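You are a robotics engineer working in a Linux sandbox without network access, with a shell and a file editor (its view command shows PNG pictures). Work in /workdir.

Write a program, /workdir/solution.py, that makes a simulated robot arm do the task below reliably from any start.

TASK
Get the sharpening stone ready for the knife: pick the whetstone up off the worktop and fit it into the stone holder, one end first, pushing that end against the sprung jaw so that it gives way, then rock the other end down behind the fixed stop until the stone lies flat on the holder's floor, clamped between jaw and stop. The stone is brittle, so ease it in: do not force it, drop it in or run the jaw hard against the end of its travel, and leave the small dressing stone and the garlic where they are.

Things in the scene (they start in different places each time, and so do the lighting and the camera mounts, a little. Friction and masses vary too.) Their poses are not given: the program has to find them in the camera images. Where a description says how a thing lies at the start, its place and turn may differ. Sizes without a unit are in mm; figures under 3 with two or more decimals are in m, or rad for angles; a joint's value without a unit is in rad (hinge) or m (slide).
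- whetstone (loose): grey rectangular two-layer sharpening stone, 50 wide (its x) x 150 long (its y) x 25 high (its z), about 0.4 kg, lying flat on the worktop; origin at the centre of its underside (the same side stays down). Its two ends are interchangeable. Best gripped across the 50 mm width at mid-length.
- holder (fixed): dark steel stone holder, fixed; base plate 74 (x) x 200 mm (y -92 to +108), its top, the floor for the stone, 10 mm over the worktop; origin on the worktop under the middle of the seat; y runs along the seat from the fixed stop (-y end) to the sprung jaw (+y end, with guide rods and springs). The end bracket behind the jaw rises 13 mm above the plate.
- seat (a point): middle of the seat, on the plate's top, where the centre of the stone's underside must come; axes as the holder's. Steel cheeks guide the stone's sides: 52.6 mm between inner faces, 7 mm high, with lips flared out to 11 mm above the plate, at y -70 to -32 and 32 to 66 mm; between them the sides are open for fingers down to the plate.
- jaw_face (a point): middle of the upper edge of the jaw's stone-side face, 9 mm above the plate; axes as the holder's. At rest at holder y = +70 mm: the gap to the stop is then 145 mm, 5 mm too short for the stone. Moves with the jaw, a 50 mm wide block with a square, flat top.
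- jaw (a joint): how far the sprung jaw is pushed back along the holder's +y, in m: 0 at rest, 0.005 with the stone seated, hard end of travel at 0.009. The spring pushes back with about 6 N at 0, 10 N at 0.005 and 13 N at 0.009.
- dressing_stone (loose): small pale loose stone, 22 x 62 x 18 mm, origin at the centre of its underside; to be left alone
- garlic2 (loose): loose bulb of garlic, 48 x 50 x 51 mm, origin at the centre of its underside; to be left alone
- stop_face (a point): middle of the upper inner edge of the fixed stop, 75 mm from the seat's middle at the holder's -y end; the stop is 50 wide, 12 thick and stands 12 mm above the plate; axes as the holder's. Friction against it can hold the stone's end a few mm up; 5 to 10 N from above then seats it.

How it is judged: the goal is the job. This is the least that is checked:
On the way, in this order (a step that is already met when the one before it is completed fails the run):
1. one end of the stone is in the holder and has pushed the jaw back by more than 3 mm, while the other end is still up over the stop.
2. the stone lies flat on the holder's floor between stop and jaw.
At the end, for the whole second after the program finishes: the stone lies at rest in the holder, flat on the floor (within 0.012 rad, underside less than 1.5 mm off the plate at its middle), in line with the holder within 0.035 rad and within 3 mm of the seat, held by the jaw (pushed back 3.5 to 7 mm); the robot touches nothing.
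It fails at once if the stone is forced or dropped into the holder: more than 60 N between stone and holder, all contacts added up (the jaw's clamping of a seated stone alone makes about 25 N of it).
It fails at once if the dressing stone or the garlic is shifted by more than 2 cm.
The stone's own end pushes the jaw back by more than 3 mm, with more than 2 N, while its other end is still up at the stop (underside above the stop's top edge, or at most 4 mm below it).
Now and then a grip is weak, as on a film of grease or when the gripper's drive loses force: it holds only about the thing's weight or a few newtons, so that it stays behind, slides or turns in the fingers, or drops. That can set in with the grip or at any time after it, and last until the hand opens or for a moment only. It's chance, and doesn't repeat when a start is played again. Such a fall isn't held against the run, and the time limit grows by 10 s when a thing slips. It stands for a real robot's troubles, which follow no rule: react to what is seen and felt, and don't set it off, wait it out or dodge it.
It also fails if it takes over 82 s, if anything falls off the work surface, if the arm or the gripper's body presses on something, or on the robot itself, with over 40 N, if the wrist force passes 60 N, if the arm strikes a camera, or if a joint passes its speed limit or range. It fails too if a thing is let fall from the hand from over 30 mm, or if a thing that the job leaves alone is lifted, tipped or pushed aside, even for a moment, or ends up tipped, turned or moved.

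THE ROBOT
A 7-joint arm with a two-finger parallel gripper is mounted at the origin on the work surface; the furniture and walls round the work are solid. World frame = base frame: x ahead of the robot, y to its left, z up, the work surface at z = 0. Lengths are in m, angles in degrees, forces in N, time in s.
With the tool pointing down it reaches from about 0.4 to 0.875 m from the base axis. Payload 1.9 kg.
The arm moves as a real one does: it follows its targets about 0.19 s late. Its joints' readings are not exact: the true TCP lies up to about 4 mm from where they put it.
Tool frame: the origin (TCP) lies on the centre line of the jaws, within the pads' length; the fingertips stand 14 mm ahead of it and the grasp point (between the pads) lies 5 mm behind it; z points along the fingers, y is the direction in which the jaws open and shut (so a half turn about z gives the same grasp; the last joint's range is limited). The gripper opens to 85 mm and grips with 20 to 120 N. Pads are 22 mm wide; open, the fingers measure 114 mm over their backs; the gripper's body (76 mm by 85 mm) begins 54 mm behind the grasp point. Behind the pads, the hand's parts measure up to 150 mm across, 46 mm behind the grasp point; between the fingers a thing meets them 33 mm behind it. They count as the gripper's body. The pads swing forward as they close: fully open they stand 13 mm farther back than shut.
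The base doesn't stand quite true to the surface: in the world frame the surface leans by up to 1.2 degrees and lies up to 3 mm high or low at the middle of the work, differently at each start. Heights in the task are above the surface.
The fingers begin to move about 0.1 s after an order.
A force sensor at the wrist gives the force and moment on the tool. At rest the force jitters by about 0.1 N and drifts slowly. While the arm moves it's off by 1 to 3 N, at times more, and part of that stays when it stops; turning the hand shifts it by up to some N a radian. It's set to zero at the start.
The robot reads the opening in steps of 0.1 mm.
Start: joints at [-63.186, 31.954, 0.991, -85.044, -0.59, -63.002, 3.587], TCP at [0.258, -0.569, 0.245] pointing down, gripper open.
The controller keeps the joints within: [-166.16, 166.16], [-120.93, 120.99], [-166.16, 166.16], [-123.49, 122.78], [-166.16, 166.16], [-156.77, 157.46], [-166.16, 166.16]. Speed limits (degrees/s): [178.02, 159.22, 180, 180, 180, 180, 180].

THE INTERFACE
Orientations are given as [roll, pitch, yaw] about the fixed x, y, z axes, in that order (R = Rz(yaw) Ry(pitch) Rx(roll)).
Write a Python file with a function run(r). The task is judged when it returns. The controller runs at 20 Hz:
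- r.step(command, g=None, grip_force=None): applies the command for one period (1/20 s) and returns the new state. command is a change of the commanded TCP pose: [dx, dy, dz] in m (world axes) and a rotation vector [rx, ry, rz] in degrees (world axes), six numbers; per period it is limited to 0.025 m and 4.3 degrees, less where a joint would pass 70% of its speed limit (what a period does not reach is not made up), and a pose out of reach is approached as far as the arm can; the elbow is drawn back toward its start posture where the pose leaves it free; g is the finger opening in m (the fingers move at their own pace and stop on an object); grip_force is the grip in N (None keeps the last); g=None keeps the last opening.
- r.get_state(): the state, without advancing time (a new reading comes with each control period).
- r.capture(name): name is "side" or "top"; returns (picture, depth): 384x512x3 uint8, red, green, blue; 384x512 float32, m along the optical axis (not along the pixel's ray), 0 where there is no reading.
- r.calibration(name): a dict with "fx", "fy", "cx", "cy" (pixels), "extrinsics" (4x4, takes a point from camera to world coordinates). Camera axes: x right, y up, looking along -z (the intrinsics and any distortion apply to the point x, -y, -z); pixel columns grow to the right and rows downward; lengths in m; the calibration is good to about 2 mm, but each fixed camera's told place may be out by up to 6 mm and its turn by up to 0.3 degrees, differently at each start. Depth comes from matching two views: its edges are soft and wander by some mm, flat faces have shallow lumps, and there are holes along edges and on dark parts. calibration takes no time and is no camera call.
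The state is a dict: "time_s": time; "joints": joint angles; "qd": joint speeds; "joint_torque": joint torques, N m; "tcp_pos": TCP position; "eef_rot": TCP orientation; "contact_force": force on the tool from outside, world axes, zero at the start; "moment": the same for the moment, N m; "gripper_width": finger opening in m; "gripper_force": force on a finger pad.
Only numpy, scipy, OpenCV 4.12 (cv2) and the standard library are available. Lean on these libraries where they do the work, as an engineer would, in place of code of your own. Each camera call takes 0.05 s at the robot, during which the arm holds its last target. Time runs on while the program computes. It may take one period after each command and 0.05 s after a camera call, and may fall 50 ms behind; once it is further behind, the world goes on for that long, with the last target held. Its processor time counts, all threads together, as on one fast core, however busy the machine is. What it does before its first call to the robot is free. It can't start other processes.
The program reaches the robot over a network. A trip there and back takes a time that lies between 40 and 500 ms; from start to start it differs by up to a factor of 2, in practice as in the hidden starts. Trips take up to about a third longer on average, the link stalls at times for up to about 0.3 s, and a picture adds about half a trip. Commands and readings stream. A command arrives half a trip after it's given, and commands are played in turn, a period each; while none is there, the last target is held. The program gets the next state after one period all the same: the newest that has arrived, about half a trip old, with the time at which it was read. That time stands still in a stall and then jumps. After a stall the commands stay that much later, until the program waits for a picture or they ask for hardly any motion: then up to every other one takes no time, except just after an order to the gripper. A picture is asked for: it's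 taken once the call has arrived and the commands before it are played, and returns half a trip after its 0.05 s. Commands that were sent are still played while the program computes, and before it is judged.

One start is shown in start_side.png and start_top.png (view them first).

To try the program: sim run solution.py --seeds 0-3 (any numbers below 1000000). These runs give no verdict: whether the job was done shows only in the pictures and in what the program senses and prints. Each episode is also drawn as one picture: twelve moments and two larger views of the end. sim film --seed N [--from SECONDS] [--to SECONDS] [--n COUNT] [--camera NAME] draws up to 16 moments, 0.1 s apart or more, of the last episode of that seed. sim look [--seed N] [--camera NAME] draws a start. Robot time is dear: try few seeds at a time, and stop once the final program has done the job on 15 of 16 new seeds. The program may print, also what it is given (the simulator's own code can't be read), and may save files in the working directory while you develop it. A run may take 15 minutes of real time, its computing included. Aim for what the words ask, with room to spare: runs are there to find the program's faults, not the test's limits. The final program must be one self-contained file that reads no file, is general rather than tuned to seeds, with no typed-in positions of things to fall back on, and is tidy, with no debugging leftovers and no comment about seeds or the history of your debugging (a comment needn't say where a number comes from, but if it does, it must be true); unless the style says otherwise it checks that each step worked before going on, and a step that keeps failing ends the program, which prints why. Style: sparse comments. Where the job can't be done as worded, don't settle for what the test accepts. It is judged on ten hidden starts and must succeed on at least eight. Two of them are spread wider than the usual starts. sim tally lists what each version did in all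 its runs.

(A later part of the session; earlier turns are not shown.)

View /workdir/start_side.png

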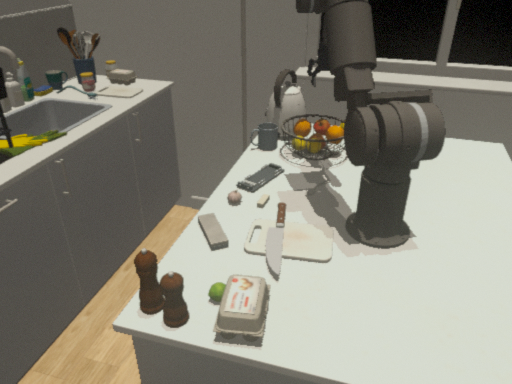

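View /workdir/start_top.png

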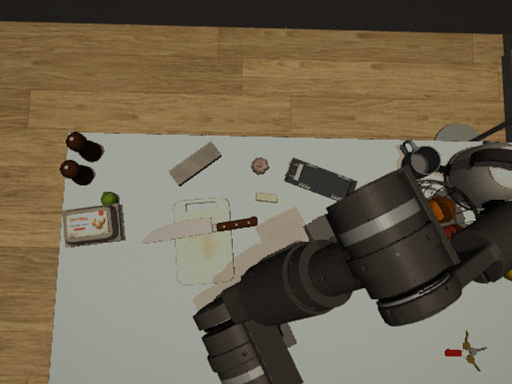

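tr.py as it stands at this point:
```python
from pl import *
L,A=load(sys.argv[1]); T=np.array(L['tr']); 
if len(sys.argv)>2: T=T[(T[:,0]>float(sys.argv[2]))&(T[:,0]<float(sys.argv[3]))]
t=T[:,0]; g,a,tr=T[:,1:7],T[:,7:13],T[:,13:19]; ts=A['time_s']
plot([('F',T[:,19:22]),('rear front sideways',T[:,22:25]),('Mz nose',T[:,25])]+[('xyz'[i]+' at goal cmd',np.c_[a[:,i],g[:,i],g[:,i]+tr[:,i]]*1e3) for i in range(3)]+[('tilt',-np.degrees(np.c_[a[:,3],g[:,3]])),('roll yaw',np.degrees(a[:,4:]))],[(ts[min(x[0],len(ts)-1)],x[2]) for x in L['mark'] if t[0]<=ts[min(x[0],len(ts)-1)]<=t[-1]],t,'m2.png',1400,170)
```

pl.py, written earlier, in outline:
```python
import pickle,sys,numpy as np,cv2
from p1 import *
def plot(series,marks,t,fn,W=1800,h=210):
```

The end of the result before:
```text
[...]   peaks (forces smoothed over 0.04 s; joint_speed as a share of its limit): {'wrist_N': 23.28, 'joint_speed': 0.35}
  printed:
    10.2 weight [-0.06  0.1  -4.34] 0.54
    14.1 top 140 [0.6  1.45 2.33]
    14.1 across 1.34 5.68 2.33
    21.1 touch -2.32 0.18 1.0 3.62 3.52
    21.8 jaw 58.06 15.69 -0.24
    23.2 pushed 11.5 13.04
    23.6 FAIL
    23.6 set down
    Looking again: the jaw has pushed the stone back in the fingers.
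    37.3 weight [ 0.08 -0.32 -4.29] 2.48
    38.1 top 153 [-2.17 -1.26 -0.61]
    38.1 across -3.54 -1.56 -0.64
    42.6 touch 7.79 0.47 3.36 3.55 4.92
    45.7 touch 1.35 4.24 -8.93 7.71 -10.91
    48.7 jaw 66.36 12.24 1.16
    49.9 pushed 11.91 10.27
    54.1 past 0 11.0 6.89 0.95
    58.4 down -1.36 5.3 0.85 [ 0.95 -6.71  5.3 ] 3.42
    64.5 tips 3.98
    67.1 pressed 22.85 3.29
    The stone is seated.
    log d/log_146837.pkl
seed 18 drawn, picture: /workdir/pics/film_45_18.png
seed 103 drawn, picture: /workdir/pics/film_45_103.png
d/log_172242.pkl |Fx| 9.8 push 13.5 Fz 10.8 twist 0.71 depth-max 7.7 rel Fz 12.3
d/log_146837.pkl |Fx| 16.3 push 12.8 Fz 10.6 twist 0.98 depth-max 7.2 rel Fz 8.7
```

```bash
cd /workdir && python3 tr.py d/log_146837.pkl 17 26 && cp m2.png m3.png && python3 tr.py d/log_146837.pkl 40 60; python3 - <<'E'
import pickle,numpy as np
L=pickle.load(open('d/log_146837.pkl','rb'))
for x in L['st']:
    if 19<x['time_s']<25: print(round(x['time_s'],2),round(x['gripper_width']*1e3,1),round(float(x['gripper_force']),1),end=' | ')
for m in L['mark']:
    if m[2] in('seat error','stone misfit'): print(m[2],m[3])
E
```

View /workdir/m3.png

View /workdir/m2.png

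```text
19.04 48.7 66.3 | 19.09 48.7 65.9 | 19.15 48.7 65.4 | 19.2 48.7 65.1 | 19.25 48.7 64.7 | 19.29 48.7 64.3 | 19.34 48.7 64.0 | 19.4 48.7 63.5 | 19.43 48.7 63.3 | 19.49 48.7 62.8 | 19.55 48.7 62.4 | 19.59 48.7 62.1 | 19.65 48.7 61.7 | 19.7 48.7 61.3 | 19.75 48.7 60.9 | 19.79 48.7 60.7 | 19.85 48.7 60.3 | 19.9 48.6 66.4 | 19.95 48.6 67.3 | 20.0 48.6 67.5 | 20.05 48.6 67.5 | 20.1 48.6 67.5 | 20.14 48.6 67.5 | 20.19 48.6 67.5 | 20.24 48.6 67.5 | 20.29 48.6 67.5 | 20.35 48.6 67.5 | 20.4 48.6 67.5 | 20.44 48.6 67.5 | 20.49 48.6 67.5 | 20.55 48.6 67.5 | 20.59 48.6 67.5 | 20.65 48.6 67.5 | 20.7 48.6 67.5 | 20.75 48.4 67.5 | 20.79 48.4 67.5 | 20.85 48.3 74.9 | 20.9 48.3 75.1 | 20.95 48.3 75.2 | 20.99 48.3 75.3 | 21.04 48.3 75.4 | 21.1 48.3 75.4 | 21.15 48.3 75.4 | 21.2 48.3 75.4 | 21.24 48.3 75.4 | 21.29 48.3 75.3 | 21.35 48.3 75.3 | 21.39 48.3 75.3 | 21.44 48.3 75.3 | 21.5 48.3 75.3 | 21.55 48.3 75.3 | 21.6 48.3 75.3 | 21.65 48.3 75.4 | 21.7 48.3 75.4 | 21.74 48.3 75.4 | 21.78 48.3 75.4 | 21.83 48.3 75.4 | 21.9 48.3 75.3 | 21.95 48.3 75.2 | 22.0 48.3 75.1 | 22.05 48.3 75.0 | 22.09 48.3 75.0 | 22.15 48.3 74.9 | 22.2 48.3 74.8 | 22.24 48.3 74.8 | 22.28 48.3 74.7 | 22.35 48.3 74.5 | 22.39 48.3 74.4 | 22.45 48.3 74.4 | 22.49 48.3 74.4 | 22.54 48.3 74.4 | 22.6 48.3 74.4 | 22.65 48.3 74.4 | 22.69 48.3 74.4 | 22.75 48.3 74.4 | 22.8 48.3 74.4 | 22.85 48.3 74.4 | 22.89 48.3 74.4 | 22.95 48.3 74.4 | 23.0 48.3 74.4 | 23.05 48.3 74.4 | 23.1 48.3 74.4 | 23.14 48.3 74.4 | 23.2 48.3 74.7 | 23.25 48.3 74.6 | 23.3 48.3 74.6 | 23.34 48.3 74.6 | 23.4 48.3 74.6 | 23.45 48.3 74.6 | 23.5 48.3 74.6 | 23.55 48.3 75.0 | 23.6 48.3 75.1 | 23.65 48.3 75.0 | 23.7 48.3 75.0 | 23.74 48.3 75.0 | 23.78 48.3 75.0 | 23.85 48.3 75.0 | 23.9 48.3 75.0 | 23.94 48.3 75.0 | 24.0 48.7 61.9 | 24.05 49.2 40.9 | 24.09 49.2 37.2 | 24.15 49.3 29.1 | 24.19 49.4 25.6 | 24.25 49.6 19.7 | 24.29 49.6 19.6 | 24.34 49.6 19.6 | 24.4 49.6 19.6 | 24.45 49.6 19.6 | 24.5 49.6 19.6 | 24.55 49.6 19.6 | 24.58 49.6 19.6 | 24.65 49.6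 19.6 | 24.69 49.6 19.6 | 24.75 49.6 19.7 | 24.79 49.6 19.7 | 24.85 49.6 19.8 | 24.9 49.6 20.0 | 24.95 49.6 20.6 | stone misfit (np.float64(0.002433738936843375),)
seat error (array([ -38.665447  , -377.44263739,  -10.        ]), array([ -16.8019976 , -449.18516021,  -10.        ]), array([ -60.52889639, -305.70011457,  -10.        ]))
stone misfit (np.float64(0.003986098571178695),)
seat error (array([5.55111512e-14, 3.29312029e+00, 4.96983361e+00]), array([ 5.60038461e-14, -7.15051069e+01, -5.27912562e-01]), array([5.50184564e-14, 7.80913475e+01, 1.04675798e+01]))
stone misfit (np.float64(0.0030227458468301315),)
seat error (array([ 0.        , -0.4301286 ,  0.05005041]), array([ 5.90318679e-16, -7.54299595e+01,  2.09303939e-01]), array([-5.90318679e-16,  7.45697023e+01, -1.09203109e-01]))
```

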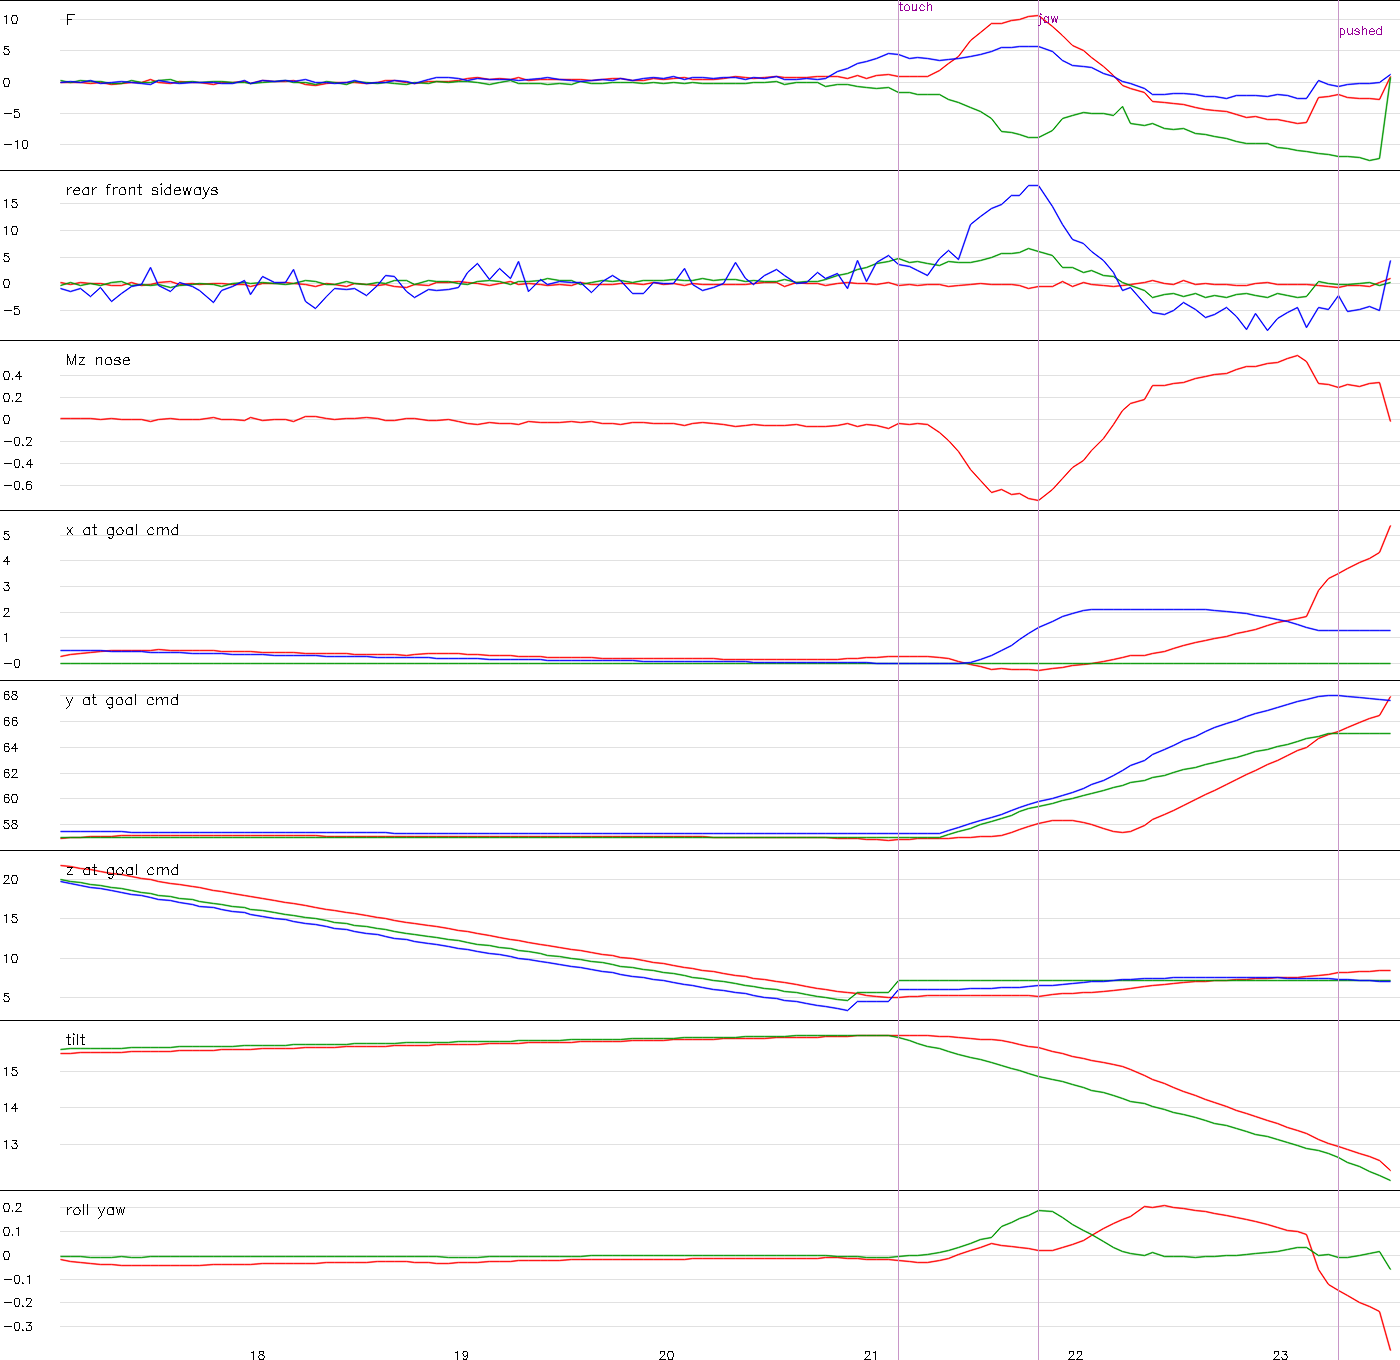

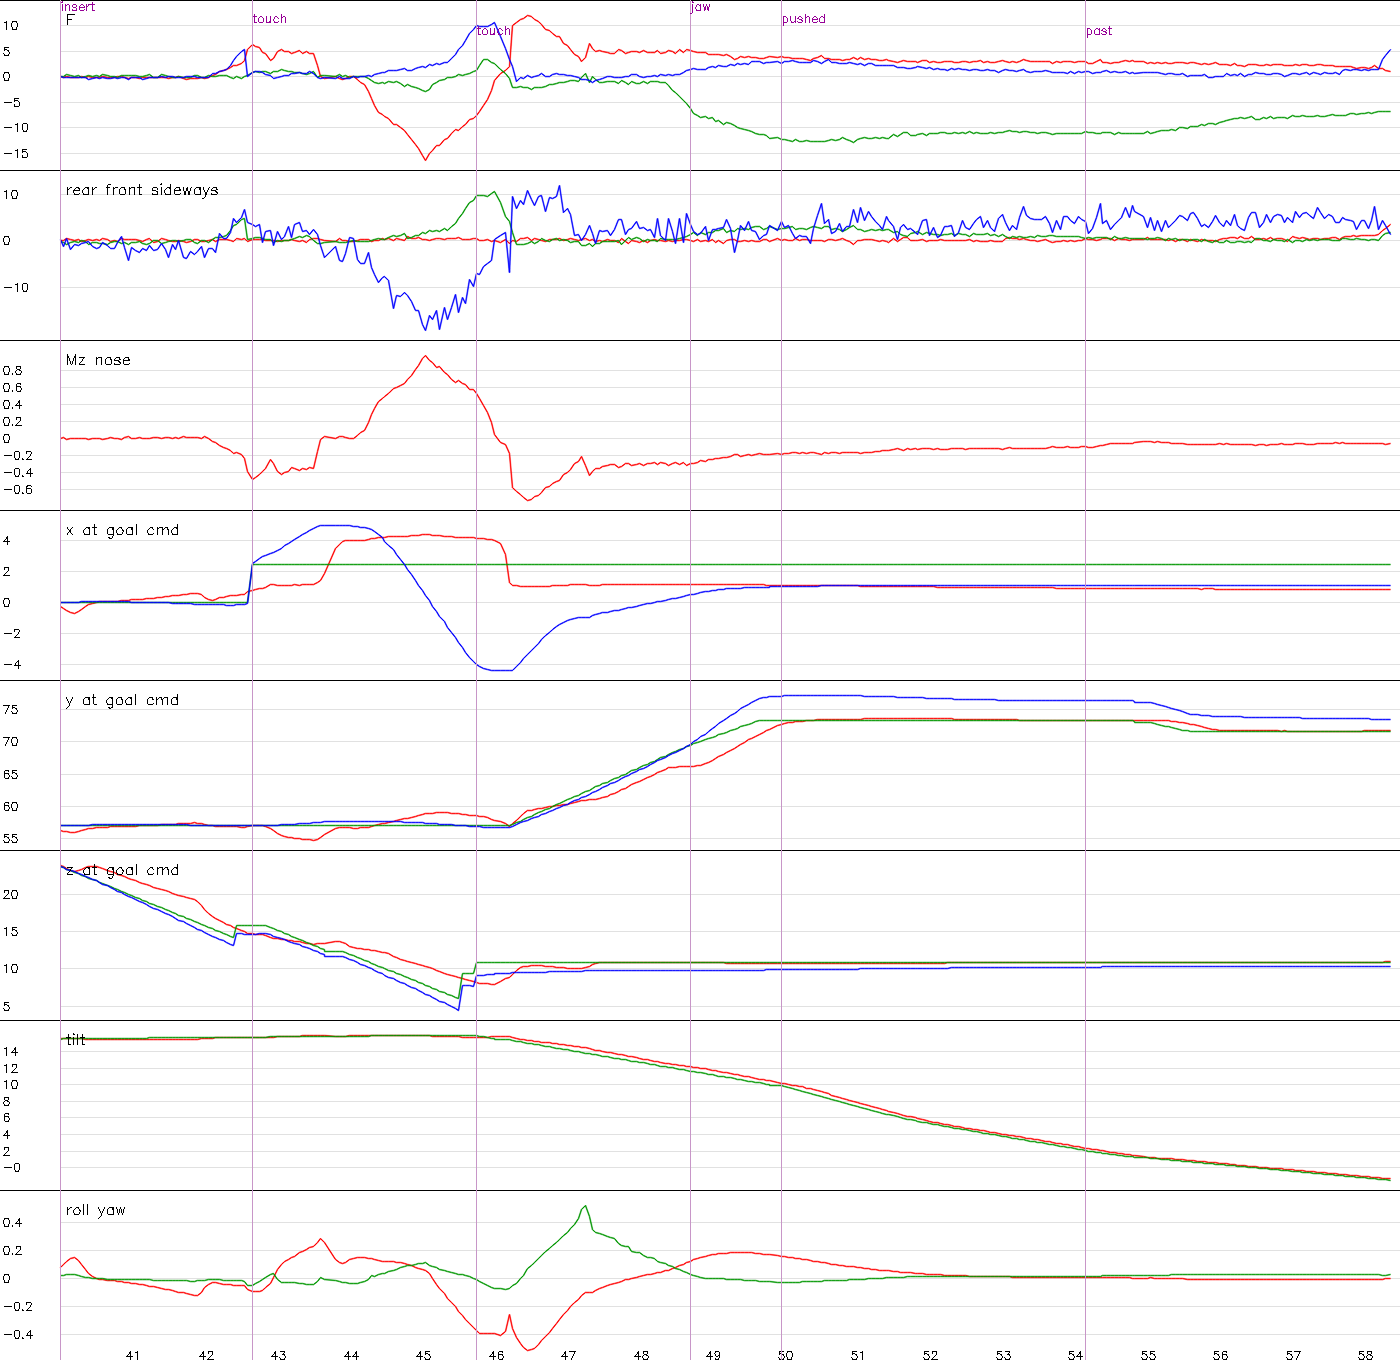

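```bash
cd /workdir && cat > pp.py <<'E'
from pl import *
import glob,os
np.set_printoptions(precision=1,suppress=True,linewidth=220)
for f in sorted(glob.glob('d/log*'),key=os.path.getmtime)[-int(sys.argv[1]):]:
    L,A=load(f); m={x[2]:x[0] for x in L['mark']}
    if 'pressed' not in m: continue
    i,j=m['tips'],m['pressed']; F=A['contact_force'][:,2]-A['contact_force'][i-25:i-15,2].mean(); z=(A['tcp_pos'][:,2]-A['tcp_pos'][i,2])*1e3
    print(f,'peak %.1f'%F[i:j+15].max()); print('  F',F[i:j+12:2]); print('  z',z[i:j+12:2])
E
python3 pp.py 9
```

```text
d/log_222159.pkl peak 13.0
  F [ 4.6  7.9 11.2 11.9 11.8 12.  12.5 12.8 12.8 -0.7 -0.7 -1.7]
  z [ 0.  -0.1 -0.3 -0.3 -0.3 -0.3 -0.3 -0.3 -0.3  1.4 13.1 36.8]
d/log_188822.pkl peak 11.9
  F [ 5.8  8.2 10.9 11.4 11.8 11.5 11.3 11.9 11.6 -0.8 -1.4 -1.3]
  z [ 0.  -0.1 -0.2 -0.2 -0.2 -0.2 -0.2 -0.2 -0.2  1.3 13.  36.2]
d/log_164529.pkl peak 10.2
  F [ 2.1  4.2  7.6  7.1  8.1  8.3  8.8  9.2  9.2  9.2  9.6  9.4  9.   9.8  9.4  9.8  9.7 10.   9.2 -1.1 -1.8 -0. ]
  z [ 0.  -0.2 -0.4 -0.4 -0.5 -0.5 -0.5 -0.5 -0.6 -0.6 -0.8 -0.8 -0.9 -0.9 -1.  -1.1 -1.1 -1.1 -1.1 -0.5  8.5 29.8]
d/log_212157.pkl peak 20.3
  F [ 6.4  9.2 13.6 15.  16.2 17.4 18.7 20.3 19.9 -1.  -1.3 -1.4]
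  z [ 0.  -0.1 -0.1 -0.1 -0.1 -0.2 -0.2 -0.2 -0.2  1.5 14.6 38.8]
d/log_172300.pkl peak 18.3
  F [ 6.6  9.8 17.5 17.8 18.1 18.2 18.1 18.3 18.2 -1.5 -1.2 -1.4]
  z [ 0.  -0.1 -0.1 -0.1 -0.1 -0.1 -0.1 -0.1 -0.1  1.9 14.3 38.8]
d/log_180295.pkl peak 19.1
  F [ 3.4  3.9  4.8  5.7  6.2  5.8  5.9  6.   5.6  5.7  5.9 18.4 19.1 18.6 18.5 18.5 18.7 -0.8 -1.1 -0.3]
  z [ 0.  -0.2 -0.4 -0.5 -0.5 -0.5 -0.5 -0.5 -0.5 -0.5 -0.5 -0.7 -0.7 -0.7 -0.7 -0.7 -0.7 -0.5  6.6 28.1]
d/log_152739.pkl peak 19.4
  F [ 4.1  4.9  5.7  6.7  7.   7.   7.1  6.8  7.   6.9  7.   7.  16.3 19.1 19.1 19.2 19.4 19.1 19.3 -1.4 -1.5 -1.4]
  z [ 0.  -0.1 -0.2 -0.3 -0.3 -0.3 -0.3 -0.3 -0.3 -0.3 -0.3 -0.3 -0.4 -0.4 -0.4 -0.4 -0.4 -0.4 -0.4  2.4 13.4 42.2]
d/log_172242.pkl peak 19.1
  F [ 2.3  2.3  7.5  7.9  7.8  8.   7.8  8.   7.8  8.1  6.3  9.6 10.1 12.  12.4 14.9 16.3 18.2 18.8 19.  18.9 -1.2 -2.1 -1.4  0.4]
  z [ 0.  -0.2 -0.4 -0.4 -0.4 -0.4 -0.4 -0.4 -0.4 -0.4 -0.5 -0.8 -0.9 -0.9 -0.9 -1.  -1.  -1.  -1.  -1.  -1.  -0.5  6.6 28.  55.4]
d/log_146837.pkl peak 23.2
  F [ 4.9  5.9  6.9  7.3  7.3  7.4  7.   7.5  7.7  8.2  8.   8.1  8.1  9.  10.1 10.1 10.  10.6 10.4 10.4 10.4 11.2 20.8 22.8 22.7 23.  23.2 23.  -1.2 -1.3 -1.2 -1.1]
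  z [ 0.  -0.  -0.  -0.  -0.  -0.  -0.  -0.  -0.  -0.  -0.  -0.  -0.  -0.4 -0.5 -0.5 -0.5 -0.5 -0.5 -0.5 -0.5 -0.6 -0.6 -0.6 -0.6 -0.6 -0.6 -0.6 -0.1  8.6 26.4 52.9]
```

```bash
cd /workdir && sed -i 's/arm.bearing() > 14, -0.0009/arm.bearing() > 12.5, -0.0009/' dev.py && grep -vE '^\s*(mark|trace)\(' dev.py > solution.py && python3 -m py_compile solution.py && sim run solution.py --seeds 104-107
```

```text
seed 104: ran (62.6 s, 1.57 s of it while the program computed)
  peaks (forces smoothed over 0.04 s; joint_speed as a share of its limit): {'wrist_N': 21.73, 'joint_speed': 0.37}
  printed:
    Looking again: the stone has left the fingers.
    The stone is seated.
seed 105: ran (49.99 s, 1.23 s of it while the program computed)
  peaks (forces smoothed over 0.04 s; joint_speed as a share of its limit): {'wrist_N': 20.77, 'joint_speed': 0.45}
  printed:
    The stone is seated.
seed 106: ran (61.49 s, 1.55 s of it while the program computed)
  peaks (forces smoothed over 0.04 s; joint_speed as a share of its limit): {'wrist_N': 21.31, 'joint_speed': 0.31}
  printed:
    Looking again: the stone has left the fingers.
    The stone is seated.
seed 107: ran (63.21 s, 1.61 s of it while the program computed)
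  peaks (forces smoothed over 0.04 s; joint_speed as a share of its limit): {'wrist_N': 27.93, 'joint_speed': 0.45}
  printed:
    Looking again: the stone has left the fingers.
    The stone is seated.
seed 104 drawn, picture: /workdir/pics/film_49_104.png
seed 105 drawn, picture: /workdir/pics/film_49_105.png
seed 106 drawn, picture: /workdir/pics/film_49_106.png
seed 107 drawn, picture: /workdir/pics/film_49_107.png
4 run
```

View /workdir/pics/film_49_107.png

```bash
cd /workdir && sim tally | tail -6; python3 - <<'E'
import pickle,numpy as np
L=pickle.load(open('d/log_152739.pkl','rb'))
for x in L['st']:
    if 7<x['time_s']<10.6: print(round(x['time_s'],2),round(x['gripper_width']*1e3,1),round(float(x['gripper_force']),1),round(x['tcp_pos'][2]*1e3,1),np.round(x['contact_force'],1))
E
sim film --seed 107 --from 7.5 --to 12 --n 12
```

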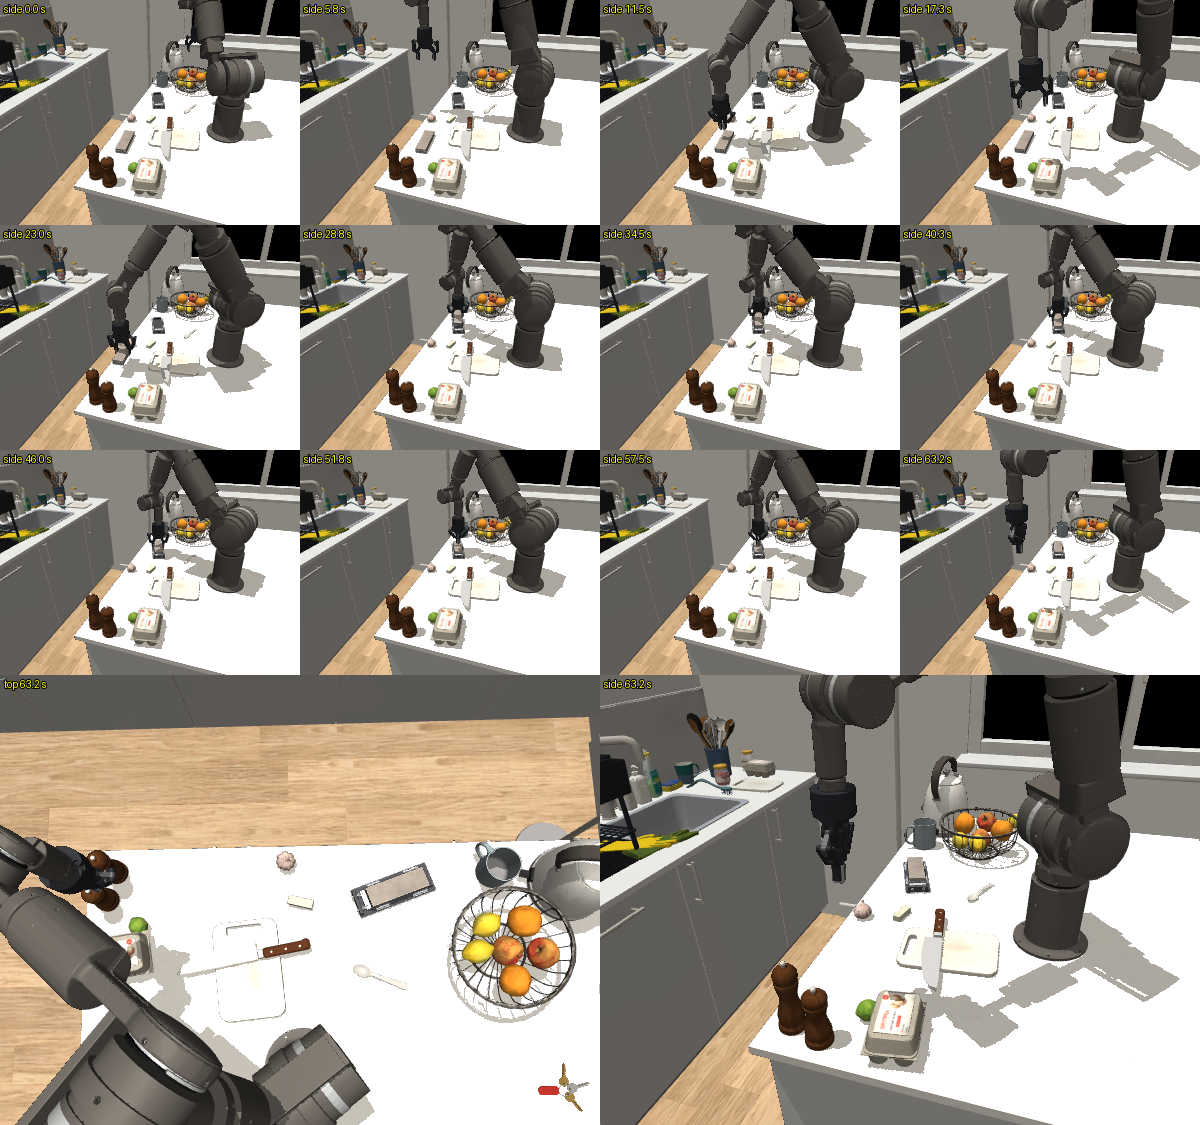

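```text
version 16, x.py: 1 runs, on seeds 23; peak wrist force 23 N, highest fall 32 mm, largest shift of a thing to be left alone 0 mm
version 17, x.py: 1 runs, on seeds 24; peak wrist force 19 N, highest fall 0 mm, largest shift of a thing to be left alone 0 mm
version 18, solution.py: 4 runs, on seeds 100-103; peak wrist force 25 N, highest fall 0 mm, largest shift of a thing to be left alone 0 mm
version 19, x.py: 2 runs, on seeds 101,103; peak wrist force 22 N, highest fall 0 mm, largest shift of a thing to be left alone 0 mm
version 20, x.py: 2 runs, on seeds 18,103; peak wrist force 23 N, highest fall 0 mm, largest shift of a thing to be left alone 0 mm
version 21, solution.py as it stands: 4 runs, on seeds 104-107; peak wrist force 28 N, highest fall 0 mm, largest shift of a thing to be left alone 0 mm
7.02 76.0 0.0 42.2 [-2.5 -3.1 -0. ]
7.07 76.0 0.0 37.3 [-2.2 -3.8  0.2]
7.11 76.0 0.0 33.3 [-3.1 -3.4 -0.1]
7.15 76.0 0.0 29.6 [-3.1 -4.1 -0.2]
7.21 76.0 0.0 25.2 [-2.9 -3.4 -0.1]
7.25 76.0 0.0 22.7 [-2.7 -3.6  0.3]
7.32 76.0 0.0 20.5 [-3.2 -3.4  0.2]
7.35 76.0 0.0 20.1 [-3.6 -3.4 -0.1]
7.41 76.0 0.0 20.0 [-3.  -3.5  0.1]
7.47 76.0 0.0 20.1 [-2.9 -3.3 -0.2]
7.51 76.0 0.0 20.3 [-2.9 -3.6 -0.3]
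7.55 76.0 0.0 20.4 [-3.1 -3.8  0. ]
7.62 76.0 0.0 20.5 [-3.1 -3.5  0.4]
7.66 76.0 0.0 20.4 [-2.9 -3.7  0.2]
7.7 73.8 0.0 20.3 [-3.1 -3.6  0. ]
7.76 71.3 0.0 20.1 [-2.8 -3.6 -0.1]
7.82 68.7 0.0 19.9 [-2.7 -3.3 -0. ]
7.87 66.3 0.0 19.8 [-2.6 -3.6  0. ]
7.91 63.9 0.0 19.8 [-2.8 -3.7  0.1]
7.96 61.5 0.0 19.8 [-2.9 -3.4  0.4]
8.01 59.0 0.0 19.8 [-2.8 -3.6  0.3]
8.06 56.6 0.0 19.8 [-2.5 -3.8  0.2]
8.12 53.9 0.7 19.8 [-3.1 -2.4  1.5]
8.16 51.6 0.0 19.8 [-3.  -3.8  0.1]
8.22 49.6 20.6 19.9 [-3.4 -2.2 11.2]
8.27 49.6 20.9 20.0 [-2.7 -2.6 -1. ]
8.32 49.6 21.7 20.0 [-2.9 -2.1  3.8]
8.37 49.6 21.9 20.0 [-2.1 -2.5  5. ]
8.41 49.6 21.8 20.0 [-1.6 -2.7  4.4]
8.47 49.6 21.9 20.0 [-1.4 -2.7  5.3]
8.52 49.6 21.9 20.0 [-1.4 -2.9  5.4]
8.53 49.6 21.5 20.0 [-2.1 -3.6  1.8]
8.62 49.6 21.5 19.8 [-1.4 -3.8  1.5]
8.66 49.6 21.2 19.9 [-2.  -4.1 -1.4]
8.7 49.6 21.2 19.9 [-2.4 -3.9 -1.4]
8.76 49.6 21.1 20.0 [-2.2 -3.8 -1.3]
8.8 49.6 21.0 20.1 [-2.5 -3.8 -1.2]
8.84 49.4 21.0 20.2 [-2.3 -3.7 -1.3]
8.84 49.4 21.0 20.2 [-2.3 -3.7 -1.3]
8.84 49.4 21.0 20.2 [-2.3 -3.7 -1.3]
8.84 49.4 21.0 20.2 [-2.3 -3.7 -1.3]
8.84 49.4 21.0 20.2 [-2.3 -3.7 -1.3]
9.12 49.4 21.0 22.9 [-2.5 -2.7 -1.5]
9.16 49.4 21.0 23.7 [-3.2 -2.8 -1.9]
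9.22 49.4 21.0 24.6 [-3.1 -3.  -1.4]
9.27 49.4 21.0 25.1 [-3.  -3.  -1.7]
9.3 49.4 21.0 25.4 [-2.7 -3.  -1.7]
9.37 49.4 21.0 25.9 [-2.7 -2.9 -2. ]
9.42 49.4 21.0 26.3 [-2.9 -3.1 -1.4]
9.45 49.3 21.0 26.5 [-3.  -3.  -1.6]
9.51 48.6 44.8 26.7 [-2.7 -3.  -3. ]
9.56 48.6 44.6 26.8 [-2.9 -3.1 -2.9]
9.62 48.6 44.3 26.9 [-3.2 -3.3 -2.9]
9.66 48.6 44.2 27.0 [-2.9 -3.3 -2.7]
9.72 48.6 44.0 27.1 [-2.9 -3.2 -2.9]
9.76 48.6 43.8 27.2 [-3.  -3.4 -2.8]
9.81 48.6 43.6 27.3 [-3.  -3.6 -2.2]
9.87 48.6 43.3 27.4 [-2.9 -3.2 -2.6]
9.9 48.6 43.2 27.4 [-2.9 -3.7 -2.6]
9.97 48.7 39.2 27.6 [-2.4 -4.  -2.8]
10.01 48.7 38.0 28.2 [-2.5 -3.9 -3.3]
10.07 48.7 32.0 30.7 [-2.8 -3.5 -2.9]
10.1 48.7 22.9 33.3 [-2.7 -4.3 -2.1]
10.17 41.2 0.0 40.8 [-2.9 -4.4 -0.8]
10.21 34.7 0.0 46.9 [-2.8 -3.8 -1. ]
10.25 28.0 0.0 53.6 [-2.2 -3.6 -1.1]
10.32 17.3 0.0 64.6 [-2.5 -3.8  0. ]
10.37 9.3 0.0 72.6 [-2.4 -3.7  0.5]
10.41 2.5 0.0 78.8 [-2.7 -3.6  1.2]
10.47 0.0 0.0 86.2 [-3.1 -4.   0.8]
10.5 0.0 0.0 89.6 [-2.7 -3.6  0.7]
10.57 0.0 0.0 93.8 [-2.5 -3.6  0.4]
picture: /workdir/pics/part_1_107.png
```

```bash
cd /workdir && sim run solution.py --seeds 108-111
```

```text
seed 108: ran (47.45 s, 1.25 s of it while the program computed)
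  peaks (forces smoothed over 0.04 s; joint_speed as a share of its limit): {'wrist_N': 17.85, 'joint_speed': 0.51}
  printed:
    The stone is seated.
seed 109: ran (46.39 s, 1.26 s of it while the program computed)
  peaks (forces smoothed over 0.04 s; joint_speed as a share of its limit): {'wrist_N': 21.06, 'joint_speed': 0.29}
  printed:
    The stone is seated.
seed 110: ran (45.7 s, 1.26 s of it while the program computed)
  peaks (forces smoothed over 0.04 s; joint_speed as a share of its limit): {'wrist_N': 23.15, 'joint_speed': 0.35}
  printed:
    The stone is seated.
seed 111: ran (52.33 s, 1.26 s of it while the program computed)
  peaks (forces smoothed over 0.04 s; joint_speed as a share of its limit): {'wrist_N': 31.16, 'joint_speed': 0.34}
  printed:
    The stone is seated.
seed 108 drawn, picture: /workdir/pics/film_53_108.png
seed 109 drawn, picture: /workdir/pics/film_53_109.png
seed 110 drawn, picture: /workdir/pics/film_53_110.png
seed 111 drawn, picture: /workdir/pics/film_53_111.png
4 run
```

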